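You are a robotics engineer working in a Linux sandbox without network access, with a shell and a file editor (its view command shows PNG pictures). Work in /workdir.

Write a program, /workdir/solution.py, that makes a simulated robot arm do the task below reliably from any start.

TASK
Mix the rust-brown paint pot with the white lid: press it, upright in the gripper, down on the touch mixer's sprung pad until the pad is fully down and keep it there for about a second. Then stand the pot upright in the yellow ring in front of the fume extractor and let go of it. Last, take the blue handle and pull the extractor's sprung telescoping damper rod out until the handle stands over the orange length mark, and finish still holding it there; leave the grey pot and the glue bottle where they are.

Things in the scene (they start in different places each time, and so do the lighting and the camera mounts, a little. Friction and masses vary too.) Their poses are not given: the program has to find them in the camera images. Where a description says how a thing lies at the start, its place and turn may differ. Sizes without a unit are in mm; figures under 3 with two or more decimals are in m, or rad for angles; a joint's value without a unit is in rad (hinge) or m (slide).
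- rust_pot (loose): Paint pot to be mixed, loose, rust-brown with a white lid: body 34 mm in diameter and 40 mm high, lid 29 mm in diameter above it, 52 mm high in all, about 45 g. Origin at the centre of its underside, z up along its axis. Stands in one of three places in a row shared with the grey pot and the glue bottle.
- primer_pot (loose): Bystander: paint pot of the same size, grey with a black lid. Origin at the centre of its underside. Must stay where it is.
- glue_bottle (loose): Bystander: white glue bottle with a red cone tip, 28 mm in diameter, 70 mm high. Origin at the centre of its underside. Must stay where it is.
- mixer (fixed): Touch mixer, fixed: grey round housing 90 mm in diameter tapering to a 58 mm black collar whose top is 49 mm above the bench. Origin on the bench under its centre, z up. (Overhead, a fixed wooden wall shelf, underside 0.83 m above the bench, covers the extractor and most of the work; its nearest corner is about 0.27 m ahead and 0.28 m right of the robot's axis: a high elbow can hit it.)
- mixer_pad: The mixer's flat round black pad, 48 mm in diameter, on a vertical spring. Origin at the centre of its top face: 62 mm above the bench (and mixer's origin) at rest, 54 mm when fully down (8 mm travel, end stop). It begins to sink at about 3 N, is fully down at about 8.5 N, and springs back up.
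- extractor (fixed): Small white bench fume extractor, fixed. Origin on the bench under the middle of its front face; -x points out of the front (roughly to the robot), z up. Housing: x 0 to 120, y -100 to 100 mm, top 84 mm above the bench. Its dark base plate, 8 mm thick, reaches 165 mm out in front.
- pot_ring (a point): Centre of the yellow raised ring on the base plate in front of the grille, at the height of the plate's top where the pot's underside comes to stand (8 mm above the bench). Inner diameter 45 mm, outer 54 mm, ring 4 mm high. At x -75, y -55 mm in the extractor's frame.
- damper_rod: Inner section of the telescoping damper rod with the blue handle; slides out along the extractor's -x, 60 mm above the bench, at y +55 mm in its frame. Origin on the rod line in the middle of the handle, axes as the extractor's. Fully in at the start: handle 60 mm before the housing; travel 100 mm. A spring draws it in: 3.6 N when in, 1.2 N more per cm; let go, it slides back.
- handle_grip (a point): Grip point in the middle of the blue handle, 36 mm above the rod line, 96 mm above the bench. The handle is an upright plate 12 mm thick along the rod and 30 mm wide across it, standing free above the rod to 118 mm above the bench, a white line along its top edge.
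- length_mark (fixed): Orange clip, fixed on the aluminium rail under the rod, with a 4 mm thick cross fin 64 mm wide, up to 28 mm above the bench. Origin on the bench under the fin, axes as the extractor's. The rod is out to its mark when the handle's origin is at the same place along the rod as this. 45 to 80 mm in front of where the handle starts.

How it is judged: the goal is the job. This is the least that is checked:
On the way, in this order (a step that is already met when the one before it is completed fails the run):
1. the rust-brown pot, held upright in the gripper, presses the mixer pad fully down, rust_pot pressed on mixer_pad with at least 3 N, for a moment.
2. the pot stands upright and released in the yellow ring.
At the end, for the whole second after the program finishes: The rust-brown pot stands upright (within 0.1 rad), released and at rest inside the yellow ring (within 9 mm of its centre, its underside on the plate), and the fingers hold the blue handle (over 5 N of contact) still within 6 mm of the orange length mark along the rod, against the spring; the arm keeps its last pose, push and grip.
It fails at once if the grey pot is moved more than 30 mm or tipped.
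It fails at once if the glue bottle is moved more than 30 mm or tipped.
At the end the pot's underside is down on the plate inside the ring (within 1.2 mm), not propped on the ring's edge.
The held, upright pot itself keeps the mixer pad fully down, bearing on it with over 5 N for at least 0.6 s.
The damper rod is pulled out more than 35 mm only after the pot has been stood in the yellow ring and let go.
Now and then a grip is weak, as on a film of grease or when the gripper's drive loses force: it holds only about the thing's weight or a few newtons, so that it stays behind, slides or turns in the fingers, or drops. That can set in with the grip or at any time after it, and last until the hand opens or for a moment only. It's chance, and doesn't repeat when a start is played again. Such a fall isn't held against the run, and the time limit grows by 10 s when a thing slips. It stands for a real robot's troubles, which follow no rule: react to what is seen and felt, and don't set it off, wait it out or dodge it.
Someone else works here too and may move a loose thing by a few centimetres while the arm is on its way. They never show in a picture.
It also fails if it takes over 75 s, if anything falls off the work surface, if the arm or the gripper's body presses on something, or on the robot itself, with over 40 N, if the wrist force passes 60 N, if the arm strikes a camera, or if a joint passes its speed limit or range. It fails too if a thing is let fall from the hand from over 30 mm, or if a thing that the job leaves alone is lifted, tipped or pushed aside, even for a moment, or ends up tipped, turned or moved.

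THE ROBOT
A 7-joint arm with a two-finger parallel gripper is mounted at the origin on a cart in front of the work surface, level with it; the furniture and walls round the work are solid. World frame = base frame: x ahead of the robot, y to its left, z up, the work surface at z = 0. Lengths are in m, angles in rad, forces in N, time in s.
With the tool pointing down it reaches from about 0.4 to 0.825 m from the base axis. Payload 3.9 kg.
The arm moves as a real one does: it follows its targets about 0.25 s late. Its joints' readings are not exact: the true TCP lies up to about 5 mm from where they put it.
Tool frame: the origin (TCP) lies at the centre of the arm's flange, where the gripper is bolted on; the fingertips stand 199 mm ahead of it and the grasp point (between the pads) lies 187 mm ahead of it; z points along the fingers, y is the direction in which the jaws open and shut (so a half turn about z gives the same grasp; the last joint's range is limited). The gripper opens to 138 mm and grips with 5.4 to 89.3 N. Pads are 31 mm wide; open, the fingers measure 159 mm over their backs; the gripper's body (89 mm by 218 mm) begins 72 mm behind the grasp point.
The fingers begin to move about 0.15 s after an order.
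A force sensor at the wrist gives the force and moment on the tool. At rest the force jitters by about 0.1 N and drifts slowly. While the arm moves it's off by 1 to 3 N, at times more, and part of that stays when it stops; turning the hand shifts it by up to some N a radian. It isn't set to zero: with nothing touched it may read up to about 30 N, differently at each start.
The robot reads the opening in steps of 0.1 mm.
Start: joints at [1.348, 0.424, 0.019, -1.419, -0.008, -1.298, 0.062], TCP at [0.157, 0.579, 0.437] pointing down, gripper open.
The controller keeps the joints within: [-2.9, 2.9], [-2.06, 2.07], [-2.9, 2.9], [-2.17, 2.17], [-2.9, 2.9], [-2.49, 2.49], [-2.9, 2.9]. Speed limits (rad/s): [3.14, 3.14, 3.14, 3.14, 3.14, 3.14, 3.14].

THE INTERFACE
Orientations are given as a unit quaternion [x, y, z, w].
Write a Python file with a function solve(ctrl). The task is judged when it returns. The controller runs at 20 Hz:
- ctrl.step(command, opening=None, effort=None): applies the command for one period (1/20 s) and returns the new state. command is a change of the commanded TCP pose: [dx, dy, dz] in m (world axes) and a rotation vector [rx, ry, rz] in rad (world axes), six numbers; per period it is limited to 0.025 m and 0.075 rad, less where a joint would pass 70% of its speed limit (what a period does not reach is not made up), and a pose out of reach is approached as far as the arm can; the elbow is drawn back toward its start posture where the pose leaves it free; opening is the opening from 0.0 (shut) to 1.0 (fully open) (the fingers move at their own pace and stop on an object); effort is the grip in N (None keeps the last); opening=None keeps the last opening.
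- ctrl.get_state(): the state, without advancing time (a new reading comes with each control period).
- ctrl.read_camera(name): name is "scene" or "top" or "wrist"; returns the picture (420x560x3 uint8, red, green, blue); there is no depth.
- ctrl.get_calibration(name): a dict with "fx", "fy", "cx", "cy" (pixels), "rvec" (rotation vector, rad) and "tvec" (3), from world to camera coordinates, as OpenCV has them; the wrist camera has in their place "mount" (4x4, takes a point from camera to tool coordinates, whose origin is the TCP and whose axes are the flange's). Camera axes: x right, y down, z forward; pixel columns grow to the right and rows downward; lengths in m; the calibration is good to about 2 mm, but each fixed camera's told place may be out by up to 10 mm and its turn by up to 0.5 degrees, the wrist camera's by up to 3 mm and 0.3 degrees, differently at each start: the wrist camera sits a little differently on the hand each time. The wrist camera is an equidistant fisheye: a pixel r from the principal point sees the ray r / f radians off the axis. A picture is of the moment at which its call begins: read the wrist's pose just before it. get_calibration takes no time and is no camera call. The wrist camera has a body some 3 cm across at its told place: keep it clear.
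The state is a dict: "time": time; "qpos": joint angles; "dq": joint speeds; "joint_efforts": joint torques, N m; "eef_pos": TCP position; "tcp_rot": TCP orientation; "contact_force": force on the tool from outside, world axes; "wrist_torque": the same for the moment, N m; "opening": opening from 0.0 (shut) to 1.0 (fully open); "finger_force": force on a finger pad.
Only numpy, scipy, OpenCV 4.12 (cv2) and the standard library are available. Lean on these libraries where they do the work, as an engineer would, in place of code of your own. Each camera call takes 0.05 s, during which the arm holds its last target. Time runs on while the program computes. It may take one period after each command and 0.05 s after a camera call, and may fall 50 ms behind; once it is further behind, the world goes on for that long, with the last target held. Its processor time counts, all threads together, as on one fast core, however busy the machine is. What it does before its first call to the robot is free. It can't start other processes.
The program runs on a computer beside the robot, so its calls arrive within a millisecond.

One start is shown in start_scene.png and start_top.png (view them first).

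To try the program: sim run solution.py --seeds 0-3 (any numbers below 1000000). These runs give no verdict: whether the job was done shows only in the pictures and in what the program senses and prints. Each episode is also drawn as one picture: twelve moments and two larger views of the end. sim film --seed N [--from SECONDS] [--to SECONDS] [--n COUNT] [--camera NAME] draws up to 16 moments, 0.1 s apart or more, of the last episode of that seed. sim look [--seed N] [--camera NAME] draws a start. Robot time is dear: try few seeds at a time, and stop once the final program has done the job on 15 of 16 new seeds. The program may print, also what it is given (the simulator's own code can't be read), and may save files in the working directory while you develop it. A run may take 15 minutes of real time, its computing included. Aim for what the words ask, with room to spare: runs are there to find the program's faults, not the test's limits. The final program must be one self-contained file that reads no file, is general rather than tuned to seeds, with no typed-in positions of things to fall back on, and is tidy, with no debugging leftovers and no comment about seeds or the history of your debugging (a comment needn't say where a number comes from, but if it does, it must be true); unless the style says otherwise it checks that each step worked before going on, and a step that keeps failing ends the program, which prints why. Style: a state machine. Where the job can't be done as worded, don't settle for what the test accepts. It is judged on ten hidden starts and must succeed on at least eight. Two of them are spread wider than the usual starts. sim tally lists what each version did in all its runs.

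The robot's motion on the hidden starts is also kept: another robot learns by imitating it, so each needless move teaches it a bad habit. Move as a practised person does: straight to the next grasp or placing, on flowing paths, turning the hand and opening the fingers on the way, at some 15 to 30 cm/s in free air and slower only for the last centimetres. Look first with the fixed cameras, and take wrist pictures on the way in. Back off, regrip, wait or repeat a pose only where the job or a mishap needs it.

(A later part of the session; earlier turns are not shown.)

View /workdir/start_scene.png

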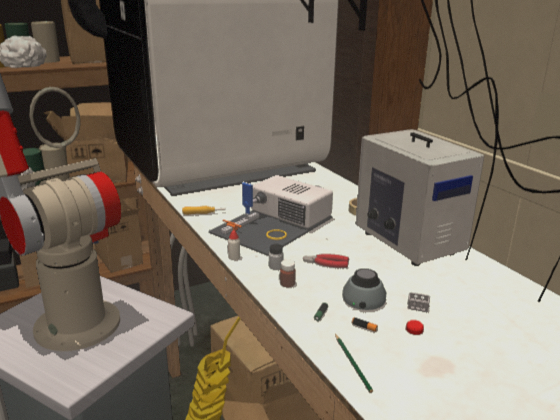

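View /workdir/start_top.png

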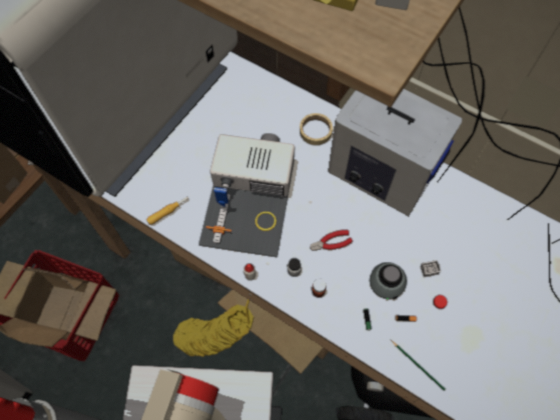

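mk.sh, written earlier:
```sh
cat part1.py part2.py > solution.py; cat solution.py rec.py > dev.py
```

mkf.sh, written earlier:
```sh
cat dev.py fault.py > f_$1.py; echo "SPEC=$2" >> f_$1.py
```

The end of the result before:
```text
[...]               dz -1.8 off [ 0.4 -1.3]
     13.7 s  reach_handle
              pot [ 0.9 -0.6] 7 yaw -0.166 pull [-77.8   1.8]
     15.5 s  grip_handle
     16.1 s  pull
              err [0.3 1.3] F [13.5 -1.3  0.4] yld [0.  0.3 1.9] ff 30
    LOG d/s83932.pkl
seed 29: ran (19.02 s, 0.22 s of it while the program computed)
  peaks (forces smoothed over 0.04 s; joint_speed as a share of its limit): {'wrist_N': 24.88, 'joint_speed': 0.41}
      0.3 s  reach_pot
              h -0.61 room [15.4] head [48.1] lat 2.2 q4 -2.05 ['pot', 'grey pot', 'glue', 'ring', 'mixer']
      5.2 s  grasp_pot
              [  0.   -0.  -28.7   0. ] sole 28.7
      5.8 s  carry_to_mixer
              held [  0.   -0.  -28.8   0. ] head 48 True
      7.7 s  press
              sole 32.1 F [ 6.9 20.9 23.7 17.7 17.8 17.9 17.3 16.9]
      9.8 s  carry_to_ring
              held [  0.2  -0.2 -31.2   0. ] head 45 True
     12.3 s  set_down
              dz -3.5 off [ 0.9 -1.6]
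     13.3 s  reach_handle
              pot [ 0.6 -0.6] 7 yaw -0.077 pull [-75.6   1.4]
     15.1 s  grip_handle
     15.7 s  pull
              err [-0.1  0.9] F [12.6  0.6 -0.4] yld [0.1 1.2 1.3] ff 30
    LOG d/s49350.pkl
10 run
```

```bash
cd /workdir && sh mk.sh; cat solution.py
```

```bash
cd /workdir && sim tally; cat rec.py; cat mkf.sh
```

```text
"""Mix the rust-brown pot, stand it in the ring and pull the damper rod out to its mark.

The top camera gives a first plan of the bench. The wrist camera corrects it on the way to
each target and watches the pot in the fingers; heights are found by touch.
"""
from collections import Counter, deque

import cv2
import numpy as np
from scipy.optimize import least_squares
from scipy.spatial import cKDTree
from scipy.spatial.transform import Rotation

cv2.setNumThreads(1)

# Sizes of the things (m).
POT_RADIUS = 0.017
PAD_UP, PAD_DOWN = 0.062, 0.054
PLATE_TOP = 0.008
RING_AT = np.array([-0.075, -0.055])       # in the extractor's frame
HANDLE_AT = np.array([-0.060, 0.055])
HANDLE_THICKNESS = 0.012
STANDING = {"grey pot": (0.017, 0.052), "glue": (0.014, 0.070),      # radius and height
            "mixer": (0.045, 0.062), "handle": (0.016, 0.118)}

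# Round things as stacks of (z0, z1, r0, r1, side colour, top colour).
BENCH, PLATE = (220, 220, 220), (70, 70, 70)
GLOSSY = (29, 29, 29)                      # black, but pale where it mirrors a lamp: not compared
SHAPES = {
    "pot": [(0, .036, .017, .017, (75, 35, 25), (130, 60, 40)),
            (.036, .040, .017, .0145, (130, 60, 40), (130, 60, 40)),
            (.040, .052, .0145, .0145, (140, 140, 140), BENCH)],
    "grey pot": [(0, .038, .017, .017, (95, 95, 95), (140, 140, 140)),
                 (.040, .052, .0145, .0145, (25, 25, 25), (50, 50, 50))],
    "glue": [(0, .048, .014, .014, (140, 138, 132), (210, 210, 205)),
             (.048, .070, .011, .003, (170, 40, 35), (190, 45, 40))],
    "mixer": [(0, .022, .045, .042, (70, 72, 74), (90, 92, 94)),
              (.022, .041, .042, .031, (100, 103, 106), (130, 133, 136)),
              (.041, .049, .029, .029, (20, 20, 20), (30, 30, 30)),
              (.054, .062, .024, .024, (20, 20, 20), GLOSSY)],
    "ring": [(.008, .012, .027, .027, (200, 175, 50), (200, 175, 50)),
             (.012, .012, .0225, .0225, PLATE, PLATE)],
}

# Colour tests: rows of (r, g, b, offset) that must all come out positive.
RUST = [(1, -1.1, 0, -3), (1, -1.7, 0.7, -3), (1, 0, -1.12, -3), (-0.08, 1.08, -1, 4)]
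YELLOW = [(0, 1, -1.45, -8), (1, -0.75, 0, 0), (-0.6, 1, 0, 0)]
ORANGE = [(1, -1.25, 0, -5), (1, 0, -1.7, -10)]
BLUE = [(-1.4, 0, 1, -8), (0, -1.15, 1, -3)]


def unit(angle):
    return np.array([np.cos(angle), np.sin(angle)])


def turned(xy, angle):
    c, s = unit(angle)
    return np.asarray(xy) @ np.array([[c, s], [-s, c]])


def bearing(xy):
    return np.arctan2(xy[1], xy[0])


class View:
    """One picture and the pose of the camera that took it."""

    def __init__(self, image, cal, axes, eye, fisheye):
        self.image, self.axes, self.eye, self.fisheye = image, axes, eye, fisheye
        self.focal = np.array([cal["fx"], cal["fy"]])
        self.centre = np.array([cal["cx"], cal["cy"]])

    def project(self, points):
        p = (points - self.eye) @ self.axes
        if not self.fisheye:
            return p[..., :2] / p[..., 2:] * self.focal + self.centre
        r = np.linalg.norm(p[..., :2], axis=-1, keepdims=True) + 1e-12
        return p[..., :2] / r * np.arctan2(r, p[..., 2:]) * self.focal + self.centre

    def rays(self, pixels):
        p = (pixels - self.centre) / self.focal
        if not self.fisheye:
            return np.c_[p, np.ones(len(p))] @ self.axes.T
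        r = np.linalg.norm(p, axis=1)
        return np.c_[p * np.sinc(r / np.pi)[:, None], np.cos(r)] @ self.axes.T

    def on_plane(self, pixels, z):
        return crossings(self.eye, self.rays(pixels), [z])[:, 0]

    def shows(self, point, margin=25):
        """Whether a point falls inside the picture and clear of the gripper's body."""
        u, v = self.project(np.asarray(point))
        height, width = self.image.shape[:2]
        return margin < u < width - margin and margin < v < (310 if self.fisheye else height) - margin

    def plan(self, grid):
        """The picture redrawn on a grid of world points."""
        return cv2.remap(self.image, self.project(grid).astype(np.float32), None, cv2.INTER_LINEAR,
                         borderMode=cv2.BORDER_REPLICATE)

    def patch(self, colour, point, radius):
        """Mask of a colour round a world point, and the mask's corner pixel."""
        size = radius / np.linalg.norm(point - self.eye) * self.focal[0] * 1.1
        middle, limit = self.project(point), self.image.shape[1::-1]
        lo = np.clip(middle - size, 0, np.subtract(limit, 2)).astype(int)
        hi = np.clip(middle + size, lo + 2, limit).astype(int)
        return colour_mask(self.image[lo[1]:hi[1], lo[0]:hi[0]], colour), lo

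    def outline(self, colour, point, radius):
        """Rays through the border of a colour round a world point."""
        mask, corner = self.patch(colour, point, radius)
        mask = closed(mask)
        border = np.r_[np.argwhere(mask[1:] != mask[:-1]) + [0.5, 0],
                       np.argwhere(mask[:, 1:] != mask[:, :-1]) + [0, 0.5]]
        return self.rays(border[::len(border) // 300 + 1, ::-1] + corner)


def colour_mask(image, colour):
    smooth = cv2.GaussianBlur(image.astype(np.float32), (3, 3), 0.6)
    mask = (cv2.transform(smooth, np.float32(colour)) > 0).all(axis=-1)
    _, labels, stats, _ = cv2.connectedComponentsWithStats(mask.astype(np.uint8))
    return mask & (stats[labels, cv2.CC_STAT_AREA] >= 8)


def closed(mask):
    """A mask with its slits and small holes filled."""
    return cv2.morphologyEx(mask.astype(np.uint8), cv2.MORPH_CLOSE, cv2.getStructuringElement(cv2.MORPH_ELLIPSE, (7, 7)))


def grid_of(lo, hi, step, z):
    x, y = np.meshgrid(np.arange(lo[0], hi[0], step), np.arange(lo[1], hi[1], step), indexing="ij")
    return np.dstack([x, y, np.full_like(x, z)])


def crossings(eye, rays, heights):
    """Where each ray crosses each height: rays x heights x 2."""
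    return eye[:2] + (rays[:, :2] / rays[:, 2:])[:, None] * (np.asarray(heights) - eye[2])[:, None]


def round_gap(eye, rays, z0, z1, r0, r1):
    """How far rays pass outside an upright frustum on the origin (negative: they hit it)."""
    p = crossings(eye, rays, np.linspace(z0, z1, 7))
    return (np.hypot(p[..., 0], p[..., 1]) - np.linspace(r0, r1, 7)).min(axis=1)


def box_gap(eye, rays, z0, z1, half):
    """The same for an upright box."""
    return (np.abs(crossings(eye, rays, np.linspace(z0, z1, 15))) - half).max(axis=2).min(axis=1)


def rust_gaps(eye, rays):
    """Signed distances from the rust colour that the lid leaves in view: all of it, and the shoulder's."""
    body, shoulder, lid = (round_gap(eye, rays, *part[:4]) for part in SHAPES["pot"])
    return np.maximum(np.minimum(body, shoulder), -lid), np.maximum(shoulder, -lid)


def rust_gap(eye, rays):
    """Glare can bleach the pot's side, so the colour may end at either of those borders."""
    whole, shoulder = rust_gaps(eye, rays)
    return np.where(np.abs(whole) < np.abs(shoulder) + 0.0005, whole, shoulder)


def lying_gap(eye, rays):
    """The same for the pot's body lying along x, its middle over the origin and its lid toward +x."""
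    eye = eye - [0, 0, POT_RADIUS]
    depths = -(rays @ eye)[:, None] + np.linspace(-0.03, 0.03, 31)
    x, y, z = np.moveaxis(eye + depths[..., None] * rays[:, None], 2, 0)
    radius = np.interp(x, [0.0145, 0.020], [POT_RADIUS, 0.013])
    return np.maximum(np.hypot(y, z) - radius, np.abs(x) - 0.020).min(axis=1)


def ring_gap(eye, rays):
    inner = np.linalg.norm(crossings(eye, rays, [.008, .012]), axis=2).max(axis=1)
    return np.maximum(round_gap(eye, rays, .008, .012, .027, .027), .0225 - inner)


def handle_gap(eye, rays):
    return np.minimum(box_gap(eye, rays, .048, .118, [HANDLE_THICKNESS / 2, .015]),
                      box_gap(eye, rays, .032, .048, [.004, .006]))


def mark_gap(eye, rays):
    return np.minimum(box_gap(eye, rays, .022, .028, [.002, .032]),
                      box_gap(eye, rays, .010, .026, [.007, .013]))


OUTLINES = {"ring": (YELLOW, ring_gap), "handle": (BLUE, handle_gap), "mark": (ORANGE, mark_gap)}


def features(image):
    """Brightness and two colour differences, the red one weighted up."""
    return cv2.transform(image.astype(np.float32), np.float32([[1 / 3] * 3, [2, -2, 0], [0, 1, -1]]))


def match(view, name, lo, hi, step, base=0.0):
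    """Best place of a round thing between two corners, and its correlation with the model."""
    ground, parts = PLATE if name == "ring" or base > 0 else BENCH, SHAPES[name]
    middle = np.r_[np.add(lo, hi) / 2, base]
    level = parts[-1][1] / 2
    half = step * np.ceil((parts[0][2] + 0.018) / step)
    grid = grid_of([-half] * 2, [half + step / 2] * 2, step, level)
    eye = view.eye - middle
    rays = grid.reshape(-1, 3) - eye
    model = np.tile(np.float32(ground), (len(rays), 1))
    near = np.zeros(len(rays), bool)
    for z0, z1, r0, r1, side, top in parts:
        gap = round_gap(eye, rays, z0, z1, r0, r1)
        model[gap < 0] = side
        model[np.linalg.norm(crossings(eye, rays, [z1])[:, 0], axis=1) < r1] = top
        near |= gap < 0.005
    near &= (model != GLOSSY).any(axis=1)
    model = cv2.GaussianBlur(model.reshape(grid.shape), (0, 0), 0.8)
    plan = view.plan(grid_of(np.subtract(lo, half), np.add(hi, half + step), step, base + level))
    score = cv2.matchTemplate(features(plan), features(model), cv2.TM_CCOEFF_NORMED,
                              mask=near.reshape(grid.shape[:2]).astype(np.float32))
    _, best, _, (col, row) = cv2.minMaxLoc(np.nan_to_num(score, posinf=0, neginf=0))
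    return np.add(lo, np.array([row, col]) * step), best


def fit(residual, start):
    """Robust fit of a model's outline, in mm. Gives the parameters and the share of it that fits."""
    x = np.array(start, float)
    for scale in (2.0, 0.6):
        result = least_squares(lambda p: residual(p) * 1e3, x, loss="cauchy", f_scale=scale,
                               x_scale=1e-3, max_nfev=6, ftol=1e-3)
        x = result.x
    return x, np.mean(np.abs(result.fun) < 1.2)


def locate(view, colour, gap, guess, height, radius, yaw=0.0, base=0.0):
    """Place of an upright thing from the outline of its colour, or None."""
    rays = view.outline(colour, np.r_[guess, base + height], radius)
    if len(rays) < 50:
        return None
    back = Rotation.from_euler("z", -yaw).as_matrix()
    rays = rays @ back.T
    place, share = fit(lambda p: gap(back @ (view.eye - np.r_[p, base]), rays), guess)
    return place if share > 0.6 else None


def pot_overlap(view, place, base):
    """How well the rust colour round a place agrees with an upright pot there, from 0 to 1."""
    mask, corner = view.patch(RUST, np.r_[place, base + 0.026], 0.03)
    pixels = np.argwhere(np.ones_like(mask[::2, ::2]))[:, ::-1] * 2 + corner
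    whole, shoulder = np.array(rust_gaps(view.eye - np.r_[place, base], view.rays(pixels))) < 0
    seen = mask[::2, ::2].ravel()
    return (whole & seen).sum() / max((shoulder | seen).sum(), 1)


def rust_blobs(view, point, radius):
    """Middle pixels of the pot-sized patches of rust colour round a world point, nearest first."""
    mask, corner = view.patch(RUST, point, radius)
    blobs = []
    for contour in cv2.findContours(closed(mask), cv2.RETR_EXTERNAL, cv2.CHAIN_APPROX_NONE)[0]:
        middle, size = cv2.minEnclosingCircle(contour)
        spot = view.on_plane(np.array([middle]) + corner, point[2])[0]
        size *= np.linalg.norm(np.r_[spot, point[2]] - view.eye) / view.focal[0]
        if 0.010 < size < 0.034 and np.linalg.norm(spot - point[:2]) < radius:
            blobs.append((np.linalg.norm(spot - point[:2]), np.array([middle]) + corner))
    return [middle for _, middle in sorted(blobs, key=lambda blob: blob[0])]


def lying_pot(view, guess, base):
    """Middle of the body and bearing of the lid of a pot on its side, or None."""
    rays, lever = view.outline(RUST, np.r_[guess, base + POT_RADIUS], 0.036), 0.02
    if len(rays) < 50:
        return None

    def residual(p):
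        back = Rotation.from_euler("z", -p[2] / lever).as_matrix()
        return lying_gap(back @ (view.eye - np.r_[p[:2], base]), rays @ back.T)

    def misfit(p):
        return np.minimum(np.abs(residual(p)), 0.0015).mean()

    def lid_shading(p):
        """A white lid is brighter along its top than on its flanks."""
        round_it = np.array([-1.3, -1.1, -0.2, 0.2, 1.1, 1.3])
        across = turned(np.c_[np.full(6, 0.026), 0.0145 * np.sin(round_it)], p[2] / lever)
        light = view.plan(np.c_[p[:2] + across, base + POT_RADIUS + 0.0145 * np.cos(round_it)][None]).mean(axis=2)
        return light[0] @ [-1, -1, 2, 2, -1, -1]

    roughly = min((np.r_[guess, angle * lever] for angle in np.arange(0, np.pi / 2, 0.15)), key=misfit)
    fits = [fit(residual, roughly + [0, 0, quarter * np.pi / 2 * lever]) for quarter in range(4)]
    axis = np.argmin([misfit(p) for p, _ in fits]) % 2
    best, share = max(fits[axis::2], key=lambda result: lid_shading(result[0]))
    return best / [1, 1, lever] if share > 0.7 else None


def held_pot(view, grasp, heading, start, free):
    """The pot in the fingers, or None: its underside ahead of, beside and above the grasp point,
    and the angle by which it is tipped ahead. One picture cannot tell "ahead" from "above" well,
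    so only the coordinates listed as free are fitted, unless the pot is plainly tipped."""
    level = Rotation.from_euler("z", heading).as_matrix()
    rays = view.outline(RUST, grasp + level @ [start[0], 0, start[2] + 0.026], 0.034) @ level
    if len(rays) < 50:
        return None
    eye, lever = (view.eye - grasp) @ level, 0.02

    def residual(place, tipped):
        c, s = unit(tipped)
        tip = np.array([[c, 0, s], [0, 1, 0], [-s, 0, c]])
        nearness = np.linalg.norm(eye - start[:3]) / np.linalg.norm(eye - place)
        return rust_gap((eye - place) @ tip, rays @ tip) * nearness

    choice = np.eye(3)[free]
    shift, share = fit(lambda p: residual(start[:3] + p @ choice, 0.0), np.full(len(free), 1e-3))
    if share > 0.65:
        return np.r_[start[:3] + shift @ choice, 0.0]
    found, better = fit(lambda p: residual(p[:3], p[3] / lever), start * [1, 1, 1, lever])
    return found / [1, 1, 1, lever] if better > max(0.8, share + 0.2) else None


# The hand. Its pose is (x, y, z, heading, lean) of the grasp point. The heading is the side the
# wrist camera is on; the jaws work across it. Leaning tips the hand away from the camera's side.
PERIOD = 0.05
START_TCP = np.array([0.157, 0.579, 0.437])
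GRASP_AHEAD = np.array([0.0, 0.0, 0.187])
FULL_OPENING = 0.138
WRIST_BEHIND, NEAREST_WRIST = 0.33, 0.425  # wrist from the grasp point; its least distance from the base
METRIC = np.array([1, 1, 1, 0.2, 0.3])     # weighs turning against travelling
FAST, SLOW, TOUCH = 0.28, 0.04, 0.02       # m/s
ACCELERATION = 0.6
LEAN = 0.23                                # keeps hand and camera off what stands behind the mixer
RIGHTING = 1.4                             # turn after which a fallen pot settles upright when let go
POT_GRASP = 0.028                          # grasp point above the pot's underside
< truncated lines 327-783 >
...p.inf

        def room():
            return bench.finger_room(goal[:2], goal[3:4])[0]

        def watch(due):
            nonlocal last_seen
            distance = np.linalg.norm(arm.position[:2] - goal[:2])
            if distance < 0.25:
                arm.jaws = POT_OPENING - np.clip(0.012 - room(), 0, 0.008)
            if not due or distance > 0.35 or arm.position[2] < goal[2] + 0.02:
                return None
            view = arm.wrist_view()
            if view.shows(np.r_[bench["pot"], goal[2]], 15) and bench.spot_pot(view, 0.08):
                last_seen = arm.time
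            unseen = [name for name in others if name not in bench.seen]
            for name in unseen or others[:1]:
                bench.recheck(view, name)
            others.append(others.pop(0))
            jump = np.linalg.norm(bench["pot"] - goal[:2])
            low = arm.pose[2] < goal[2] + 0.057 and distance < 0.05
            if low and (jump > 0.008 or arm.time - last_seen > 1.5):
                arm.pose[2] = min(arm.position[2], CARRY)
                return False
            goal[:2] = bench["pot"]
            if not low:
                goal[3] = bench.grasp_heading(goal[:2], goal[3], following, 1.5)
            return goal.copy()

        arrived = arm.glide(corners, cuts, watch, gate=0.07, gate_speed=0.14 if room() > 0.018 else 0.08)
        return self.grasp_pot if arrived else self.find_pot

    def grasp_pot(self):
        arm, bench = self.arm, self.bench
        arm.settle(0.005)
        arm.close(POT_GRIP)
        self.taken_from = bench["pot"]
        self.home = bench["pot"] if self.home is None else self.home
        self.sole = arm.position[2] - bench.support(bench["pot"])
        expected = np.r_[turned(bench["pot"] - arm.position[:2], -arm.heading)[0], 0, -self.sole, 0]
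        held = held_pot(arm.wrist_view(), arm.position, arm.heading, expected, [0, 1])
        if abs(arm.gap - 2 * POT_RADIUS) > 0.003 or abs(expected[0]) > 0.012 or not self.firm():
            arm.open(POT_OPENING)
            return self.find_pot
        if held is None or np.abs(held - expected)[:2].max() > 0.006:
            held = expected
        arm.mount[1, 3] += held[1]         # the jaws centre the pot: the rest is the camera's error
        self.note_grip(held)
        if self.mixed:
            return self.carry_to_ring
        return self.press if bench.support(bench["pot"]) == PAD_UP else self.carry_to_mixer

    def carry_to_mixer(self):
        return self.press if self.carry("mixer", PAD_UP, self.bench.press_heading()) else self.check_grip

    def press(self):
        """Push the pad on to its end stop and keep it there for a second."""
        arm = self.arm
        if not self.firm():
            arm.feel_down(2.5, PAD_UP + self.underside() - 0.002)
            return self.let_go
        floor = PAD_DOWN + self.underside() - 0.007
        idle = arm.feel_down(PAD_DOWN_FORCE, floor)
        heights, excess, end = [], 0.0, arm.time + 3.0
        while len(heights) * PERIOD < 1.0 and arm.position[2] > floor and self.firm() and arm.time < end:
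            push = arm.force()[2] - idle
            before, excess = excess, push - np.clip(push, PRESS_FORCE - 1, PRESS_FORCE + 1)
            arm.rise(GIVE * (excess - before) + 2 * CREEP * PERIOD * excess)
            heights = heights + [arm.position[2]] if push > PAD_DOWN_FORCE else []
            if heights and np.ptp(heights) > 0.001:
                heights = []
        if len(heights) * PERIOD < 1.0:
            while arm.force()[2] - idle > 2.0 and arm.pose[2] < PAD_UP + self.underside():
                arm.rise(2 * TOUCH * PERIOD)
            return self.let_go
        self.sole += arm.position[2] - PAD_DOWN - self.underside()
        self.gripped[2] = -self.sole
        held = held_pot(arm.wrist_view(), arm.position, arm.heading, self.gripped, [0, 1])
        if held is not None and abs(held[3]) > 0.08:
            self.sightings.extend([held] * 3)
            return self.put_back
        self.note_grip(self.gripped if held is None else held)
        self.mixed = True
        return self.carry_to_ring

    def carry_to_ring(self):
        arrived = self.carry("ring", PLATE_TOP, self.bench.yaw - np.pi / 2)
        return self.set_down if arrived else self.check_grip

    def set_down(self):
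        """Lower the pot on to the plate and let go, unless it has come down on the ring's edge."""
        arm, bench = self.arm, self.bench
        level = PLATE_TOP + self.underside()

        def off_centre(ahead=0.0):
            return np.linalg.norm(self.pot_place() + ahead * arm.velocity[:2] - bench["ring"])

        arm.wait(lambda: off_centre() < 0.0045 and off_centre(0.25) < 0.003, 1.2)
        arm.feel_down(3.0, level - 0.005)
        down = arm.wait(lambda: arm.position[2] < level + 0.002, 0.2)
        if self.holding() and off_centre() > (0.0075 if down else 0.003):
            arm.glide([arm.pose + [0, 0, 0.012, 0, 0]])
            return self.carry_to_ring
        bench.seen["pot"] = self.pot_place()
        arm.open(POT_OPENING)
        return self.reach_handle

    def check_grip(self):
        """The pot has moved in the fingers: go on with it, stand it down again, or look for it."""
        arm = self.arm
        for _ in range(2):
            arm.step()
            self.watch_held(arm.wrist_view())
        lifted = arm.pose[2] - self.underside() - self.bench.support(self.taken_from)
        if not self.holding() or (self.over_start() and not self.firm() and lifted < 0.005):
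            return self.let_go
        slipping = not self.firm() or self.underside() > self.sole
        if abs(self.held()[3]) > 0.08 or (self.over_start() and slipping):
            return self.put_back
        return self.carry_to_ring if self.mixed else self.carry_to_mixer

    def put_back(self):
        """Stand the pot where it was taken from and let go, to grip it afresh."""
        arm, bench = self.arm, self.bench
        bench.seen["pot"] = self.taken_from
        base = bench.support(self.taken_from)
        heading = bench.grasp_heading(self.taken_from, arm.pose[3], arm.pose[3], 1.5)
        if self.carry("pot", base, heading) or self.holding():
            arm.feel_down(3.0, base + self.underside() - 0.003)
        return self.let_go

    def let_go(self):
        """Open the hand where it is. The pot should be about below it."""
        self.bench.seen["pot"] = self.pot_place()
        self.arm.open(POT_OPENING)
        return self.find_pot

    def find_pot(self):
        """Look for the pot: from here first, then from higher up."""
        arm, bench = self.arm, self.bench
        lost_at, heading = bench["pot"], arm.pose[3]
        for shift in (None, 0.0, -0.12, 0.10):
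            if shift is not None:
                post = np.r_[lost_at + shift * unit(heading), 0.22, heading, LEAN]
                post[:2] = unit(bearing(post)) * np.clip(np.linalg.norm(post[:2]), 0.47, 0.7)
                arm.glide([np.r_[arm.pose[:2], max(arm.pose[2], 0.16), arm.pose[3:]], post], [0.04])
                arm.settle(0.01)
            for _ in range(8):             # until it has stopped rocking or rolling
                before, view = bench["pot"], arm.wrist_view()
                upright = bench.spot_pot(view, 0.3)
                self.fallen = None if upright else bench.spot_fallen(view)
                if not upright and self.fallen is None:
                    break
                if np.linalg.norm(bench["pot"] - before) < 0.002:
                    return self.reach_pot if upright else self.stand_up
                arm.pause(0.15)
        raise Failure("the pot is not to be seen")

    def stand_up(self):
        """Take the fallen pot with the hand leaning one way, and stand it with the hand leaning the other."""
        arm, bench = self.arm, self.bench
        spots = [spot for spot in (self.fallen[:2], self.home) if bench.support(spot) == 0]
        take, stand = bench.righting_poses(self.fallen, spots)
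        arm.jaws = POT_OPENING + 0.006
        arm.glide(*self.route(take, max(arm.pose[2], 0.15)), gate=0.06, gate_speed=0.08)
        arm.settle(0.003)
        arm.close(POT_GRIP)
        if self.holding():
            corners, cuts = self.route(stand + [0, 0, 0.008, 0, 0], 0.15)
            if arm.glide(corners, cuts, lambda due: None if self.holding() else False,
                         end_speed=TOUCH, gate=0.06, gate_speed=0.08):
                arm.feel_down(3.0, stand[2] - 0.01)
        bench.seen["pot"] = arm.position[:2]
        arm.open(POT_OPENING + 0.006)
        return self.find_pot

    def reach_handle(self):
        """Move over to the handle, checking on the way that the pot stands in the ring."""
        arm, bench = self.arm, self.bench
        offsets = []

        def goal():
            return np.r_[bench["handle"] - 0.002 * unit(bench.yaw), HANDLE_GRASP, bench.yaw - np.pi / 2, 0]

        def watch(due):
            if not due or arm.position[2] < 0.085:
                return None
            arm.jaws = HANDLE_OPENING
            view = arm.wrist_view()
            if bench.recheck(view, "ring") and len(offsets) < 3 and bench.spot_pot(view, 0.03):
                offsets.append(np.linalg.norm(bench["pot"] - bench["ring"]))
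            if bench.recheck(view, "handle") & bench.recheck(view, "mark"):
                bench.recheck_yaw()
            return goal()

        over = HANDLE_GRASP + 0.046
        corners = [np.r_[arm.pose[:2], over - 0.01, arm.pose[3:]], np.r_[goal()[:2], over, goal()[3:]], goal()]
        arm.glide(corners, [0.05, 0.03], watch, gate=0.035)
        if not offsets or np.median(offsets) > 0.007:
            arm.glide([np.r_[arm.pose[:2], over, arm.pose[3:]]])
            return self.find_pot
        self.handle_home = arm.pose.copy()
        return self.grip_handle

    def grip_handle(self):
        arm = self.arm
        arm.settle(0.005)
        arm.guide = np.r_[unit(self.bench.yaw), 0], arm.force(3)
        arm.close(HANDLE_GRIP)
        return self.pull if self.holding_handle() else self.return_rod

    def pull(self):
        """Draw the rod out, and finish once a picture shows the hand still over the mark."""
        arm, bench = self.arm, self.bench
        along = np.r_[unit(bench.yaw), 0, 0, 0]
        error = (bench["mark"] - arm.pose[:2]) @ along[:2] * 1.03     # the spring holds the arm back a little
        for _ in range(ATTEMPTS):
            if not arm.glide([arm.pose + error * along], watch=lambda due: self.holding_handle() and None,
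                             top_speed=0.15):
                return self.return_rod
            arm.pause(0.45)
            bench.recheck(arm.wrist_view(), "mark")
            if not self.holding_handle():
                return self.return_rod
            error = (bench["mark"] - arm.position[:2]) @ along[:2]
            if abs(error) < 0.002:
                return None
        raise Failure("the handle does not stay over the mark")

    def return_rod(self):
        """The grip on the handle is poor: let the rod in gently and open the hand."""
        arm = self.arm
        arm.glide([self.handle_home], top_speed=0.15)
        arm.settle(0.005)
        arm.open(HANDLE_OPENING)
        arm.leave_guide()
        if self.bench.recheck(arm.wrist_view(), "handle"):
            self.handle_home[:2] = self.bench["handle"] - 0.002 * unit(self.bench.yaw)
        arm.glide([self.handle_home])
        return self.grip_handle

    # What is known of the grip

    def holding(self):
        return self.arm.gap > 0.025

    def firm(self):
        return self.arm.state["finger_force"] > 0.5 * self.arm.grip

    def holding_handle(self):
        return bool(abs(self.arm.gap - HANDLE_THICKNESS) < 0.003 and self.firm())

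    def over_start(self):
        return np.linalg.norm(self.arm.pose[:2] - self.taken_from) < 0.015

    def note_grip(self, held):
        self.gripped = held * [1, 0, 1, 0]
        self.sightings.extend([self.gripped.copy()] * 3)

    def held(self):
        return np.median(self.sightings, axis=0)

    def watch_held(self, view):
        held = held_pot(view, self.arm.position, self.arm.heading, self.held(), [1, 2])
        if held is not None:
            self.sightings.append(held)

    def underside(self):
        """How far the pot's underside is below the hand's height reading."""
        slid = self.gripped[2] - self.held()[2]
        if self.arm.gap < 2 * POT_RADIUS - 0.003:          # it hangs by its lid
            slid = max(slid, 0.022)
        return self.sole + (slid if slid > 0.007 else 0.0)

    def pot_place(self):
        return self.arm.position[:2] + turned(self.held()[:2], self.arm.heading)

    def carry(self, name, base, heading):
        """Take the pot to just above a thing. Gives False if it slips on the way."""
        arm, bench = self.arm, self.bench
        underside, gap, tipped = self.underside(), arm.gap, self.held()[3]
        lean = LEAN + (tipped if abs(tipped) > 0.08 else 0.0)
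        near = np.linalg.norm(bench[name] - self.pot_place()) < 0.015
        height = min(base + underside + 0.009, arm.pose[2] if near else np.inf)

        def goal():
            offset = turned(self.held()[:2], heading)
            return np.r_[bench[name] - offset, height, heading, lean]

        def watch(due):
            if due:
                view = arm.wrist_view()
                self.watch_held(view)
                if name != "pot":
                    bench.recheck(view, name)
            moved = abs(self.underside() - underside) > 0.008 or abs(self.held()[3] - tipped) > 0.1
            loose = name != "pot" and self.over_start() and not self.firm()
            return False if arm.gap < gap - 0.003 or moved or loose else goal()

        clear = max(CARRY - POT_GRASP + underside, arm.pose[2])
        corners, cuts = ([goal()], []) if near else self.route(goal(), clear)
        return arm.glide(corners, cuts, watch, end_speed=TOUCH, gate=0.03)

    def route(self, goal, height):
        """The shortest way up, across and down that keeps the hand clear of the furniture."""
        start = self.arm.pose
        up, over = np.r_[start[:2], height, start[3:]], np.r_[goal[:2], height, goal[3:]]
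        cuts, routes = [0.03, 0.15, 0.035], []
        for bow in (0.0, 0.03, 0.06, 0.09):
            for turned_by in (0.5, 0.2, 0.8):
                middle = (up + over) / 2
                middle[:2] -= bow * unit(bearing(middle))
                middle[3:] = up[3:] + turned_by * (over[3:] - up[3:])
                corners = [up, middle, over, goal]
                path, along = flowing([start, *corners], cuts)
                routes.append((along[-1] + 10 * max(0.035 - self.bench.headroom(path[::6]).min(), 0), corners))
        return min(routes, key=lambda route: route[0])[1], cuts


def solve(ctrl):
    try:
        Job(ctrl).run()
    except Failure as failure:
        print("Stopped:", failure)
```

```text
versions 1-1: 16 runs
version 2, probe2.py: 2 runs, on seeds 3,6; peak wrist force 2 N, highest fall 0 mm, largest shift of a thing to be left alone 0 mm
version 3, dev.py: 1 runs, on seeds 6; peak wrist force 29 N, highest fall 0 mm, largest shift of a thing to be left alone 0 mm
version 4, dev.py: 6 runs, on seeds 0-5; peak wrist force 23 N, highest fall 0 mm, largest shift of a thing to be left alone 0 mm
version 5, dev.py: 4 runs, on seeds 4-7; peak wrist force 28 N, highest fall 0 mm, largest shift of a thing to be left alone 0 mm
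version 6, dev.py: 8 runs, on seeds 8-15; peak wrist force 31 N, highest fall 0 mm, largest shift of a thing to be left alone 0 mm
version 7, dev.py: 1 runs, on seeds 9; peak wrist force 22 N, highest fall 1 mm, largest shift of a thing to be left alone 0 mm
version 8, f_a.py: 1 runs, on seeds 14; peak wrist force 31 N, highest fall 51 mm, largest shift of a thing to be left alone 0 mm
version 9, f_b.py: 1 runs, on seeds 15; peak wrist force 24 N, highest fall 55 mm, largest shift of a thing to be left alone 0 mm
version 10, f_c.py: 1 runs, on seeds 4; peak wrist force 29 N, highest fall 0 mm, largest shift of a thing to be left alone 0 mm
version 11, f_d.py: 1 runs, on seeds 1; peak wrist force 26 N, highest fall 0 mm, largest shift of a thing to be left alone 0 mm
version 12, f_b.py: 3 runs, on seeds 15-17; peak wrist force 42 N, highest fall 65 mm, largest shift of a thing to be left alone 0 mm
version 13, dev.py: 10 runs, on seeds 20-29; peak wrist force 29 N, highest fall 0 mm, largest shift of a thing to be left alone 0 mm
The program as it stands hasn't run.

FAULT = None
def solve(ctrl):
    import pickle
    np.set_printoptions(precision=1, suppress=True, linewidth=200)
    log = dict(S=[], I=[], c={n: ctrl.get_calibration(n) for n in ('top', 'scene', 'wrist')}, T=[])
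    class P:
        get_state = staticmethod(ctrl.get_state); get_calibration = staticmethod(ctrl.get_calibration)
        def step(s, c, o=None, e=None):
            if FAULT: c, o, e = FAULT(job, log, c, o, e)
            r = ctrl.step(c, o, e); log['S'].append((r, np.array(c), o, job.arm.pose.copy(), log['T'][-1][1])); return r
        def read_camera(s, n):
            st = ctrl.get_state(); im = ctrl.read_camera(n); log['I'].append((n, st, im)); return im
    job = Job(P())
    def wrap(name):
        f = getattr(job, name)
        def g():
            a, b = job.arm, job.bench; t = a.time; log['T'].append((t, name)); n0 = len(log['S']); f0 = a.force(4)
            r = f(); S = log['S'][n0:]; msg = ''
            if name == 'reach_pot':
                low = [np.linalg.norm(s['eef_pos'][:2] + Rotation.from_quat(s['tcp_rot']).apply(GRASP_AHEAD)[:2] - a.pose[:2]) for s, *_ in S if s['eef_pos'][2] < .27]
                msg = f"h {a.pose[3]:.2f} room {b.finger_room(a.pose[:2], a.pose[3:4]) * 1e3} head {b.headroom(a.pose[None]) * 1e3} lat {max(low + [0]) * 1e3:.1f} q4 {a.state['qpos'][3]:.2f} {list(b.seen)}"
            if name == 'grasp_pot' and job.gripped is not None: msg = f"{job.gripped * 1e3} sole {job.sole * 1e3:.1f}"
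            if name.startswith('carry'): msg = f"held {job.held() * 1e3} head {b.headroom(np.array([s[3] for s in S])).min() * 1e3:.0f} {'mixer' in b.seen}"
            if name == 'press': msg = f"sole {job.sole * 1e3:.1f} F {np.array([s[0]['contact_force'][2] for s in S])[-22::3] - f0[2]}"
            if name == 'set_down': msg = f"dz {(a.position[2] - PLATE_TOP - job.underside()) * 1e3:.1f} off {(b['pot'] - b['ring']) * 1e3}"
            if name == 'reach_handle':
                v = [x for x in log['I'] if x[0] == 'wrist'][-2]; ax = Rotation.from_quat(v[1]['tcp_rot']).as_matrix()
                v = View(v[2], a.wrist_cal, ax @ a.mount[:3, :3], v[1]['eef_pos'] + ax @ a.mount[:3, 3], True)
                log['v'] = (v.axes, v.eye, b['pot'], b['ring'])
                msg = f"pot {(b['pot']-b['ring'])*1e3} {len(b.seen)} yaw {b.yaw:.3f} pull {turned(b['mark'] - b['handle'], -b.yaw) * 1e3}"
            if name == 'pull' and a.guide: msg = f"err {turned(b['mark'] - a.position[:2], -b.yaw) * 1e3} F {a.force() - a.guide[1]} yld {a.yielded * 1e3} ff {a.state['finger_force']:.0f}"
            if name == "stand_up": msg = f"{job.fallen*1e3} {a.pose*1e3} q {a.state["qpos"]} is {a.position*1e3}"
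            if msg: print('         ', msg)
            return r
        g.__name__ = name; setattr(job, name, g)
    for n in 'survey reach_pot grasp_pot carry_to_mixer press carry_to_ring set_down check_grip put_back find_pot reach_handle grip_handle pull return_rod stand_up let_go'.split():
        if hasattr(job, n): wrap(n)
    try: job.run()
    except Failure as e: print('Stopped:', e)
    finally:
        name = 'd/s%05d.pkl' % (int(abs(log['c']['top']['tvec'][0]) * 1e8) % 100000)
        pickle.dump(log, open(name, 'wb')); print('LOG', name)
cat dev.py fault.py > f_$1.py; echo "SPEC=$2" >> f_$1.py
```

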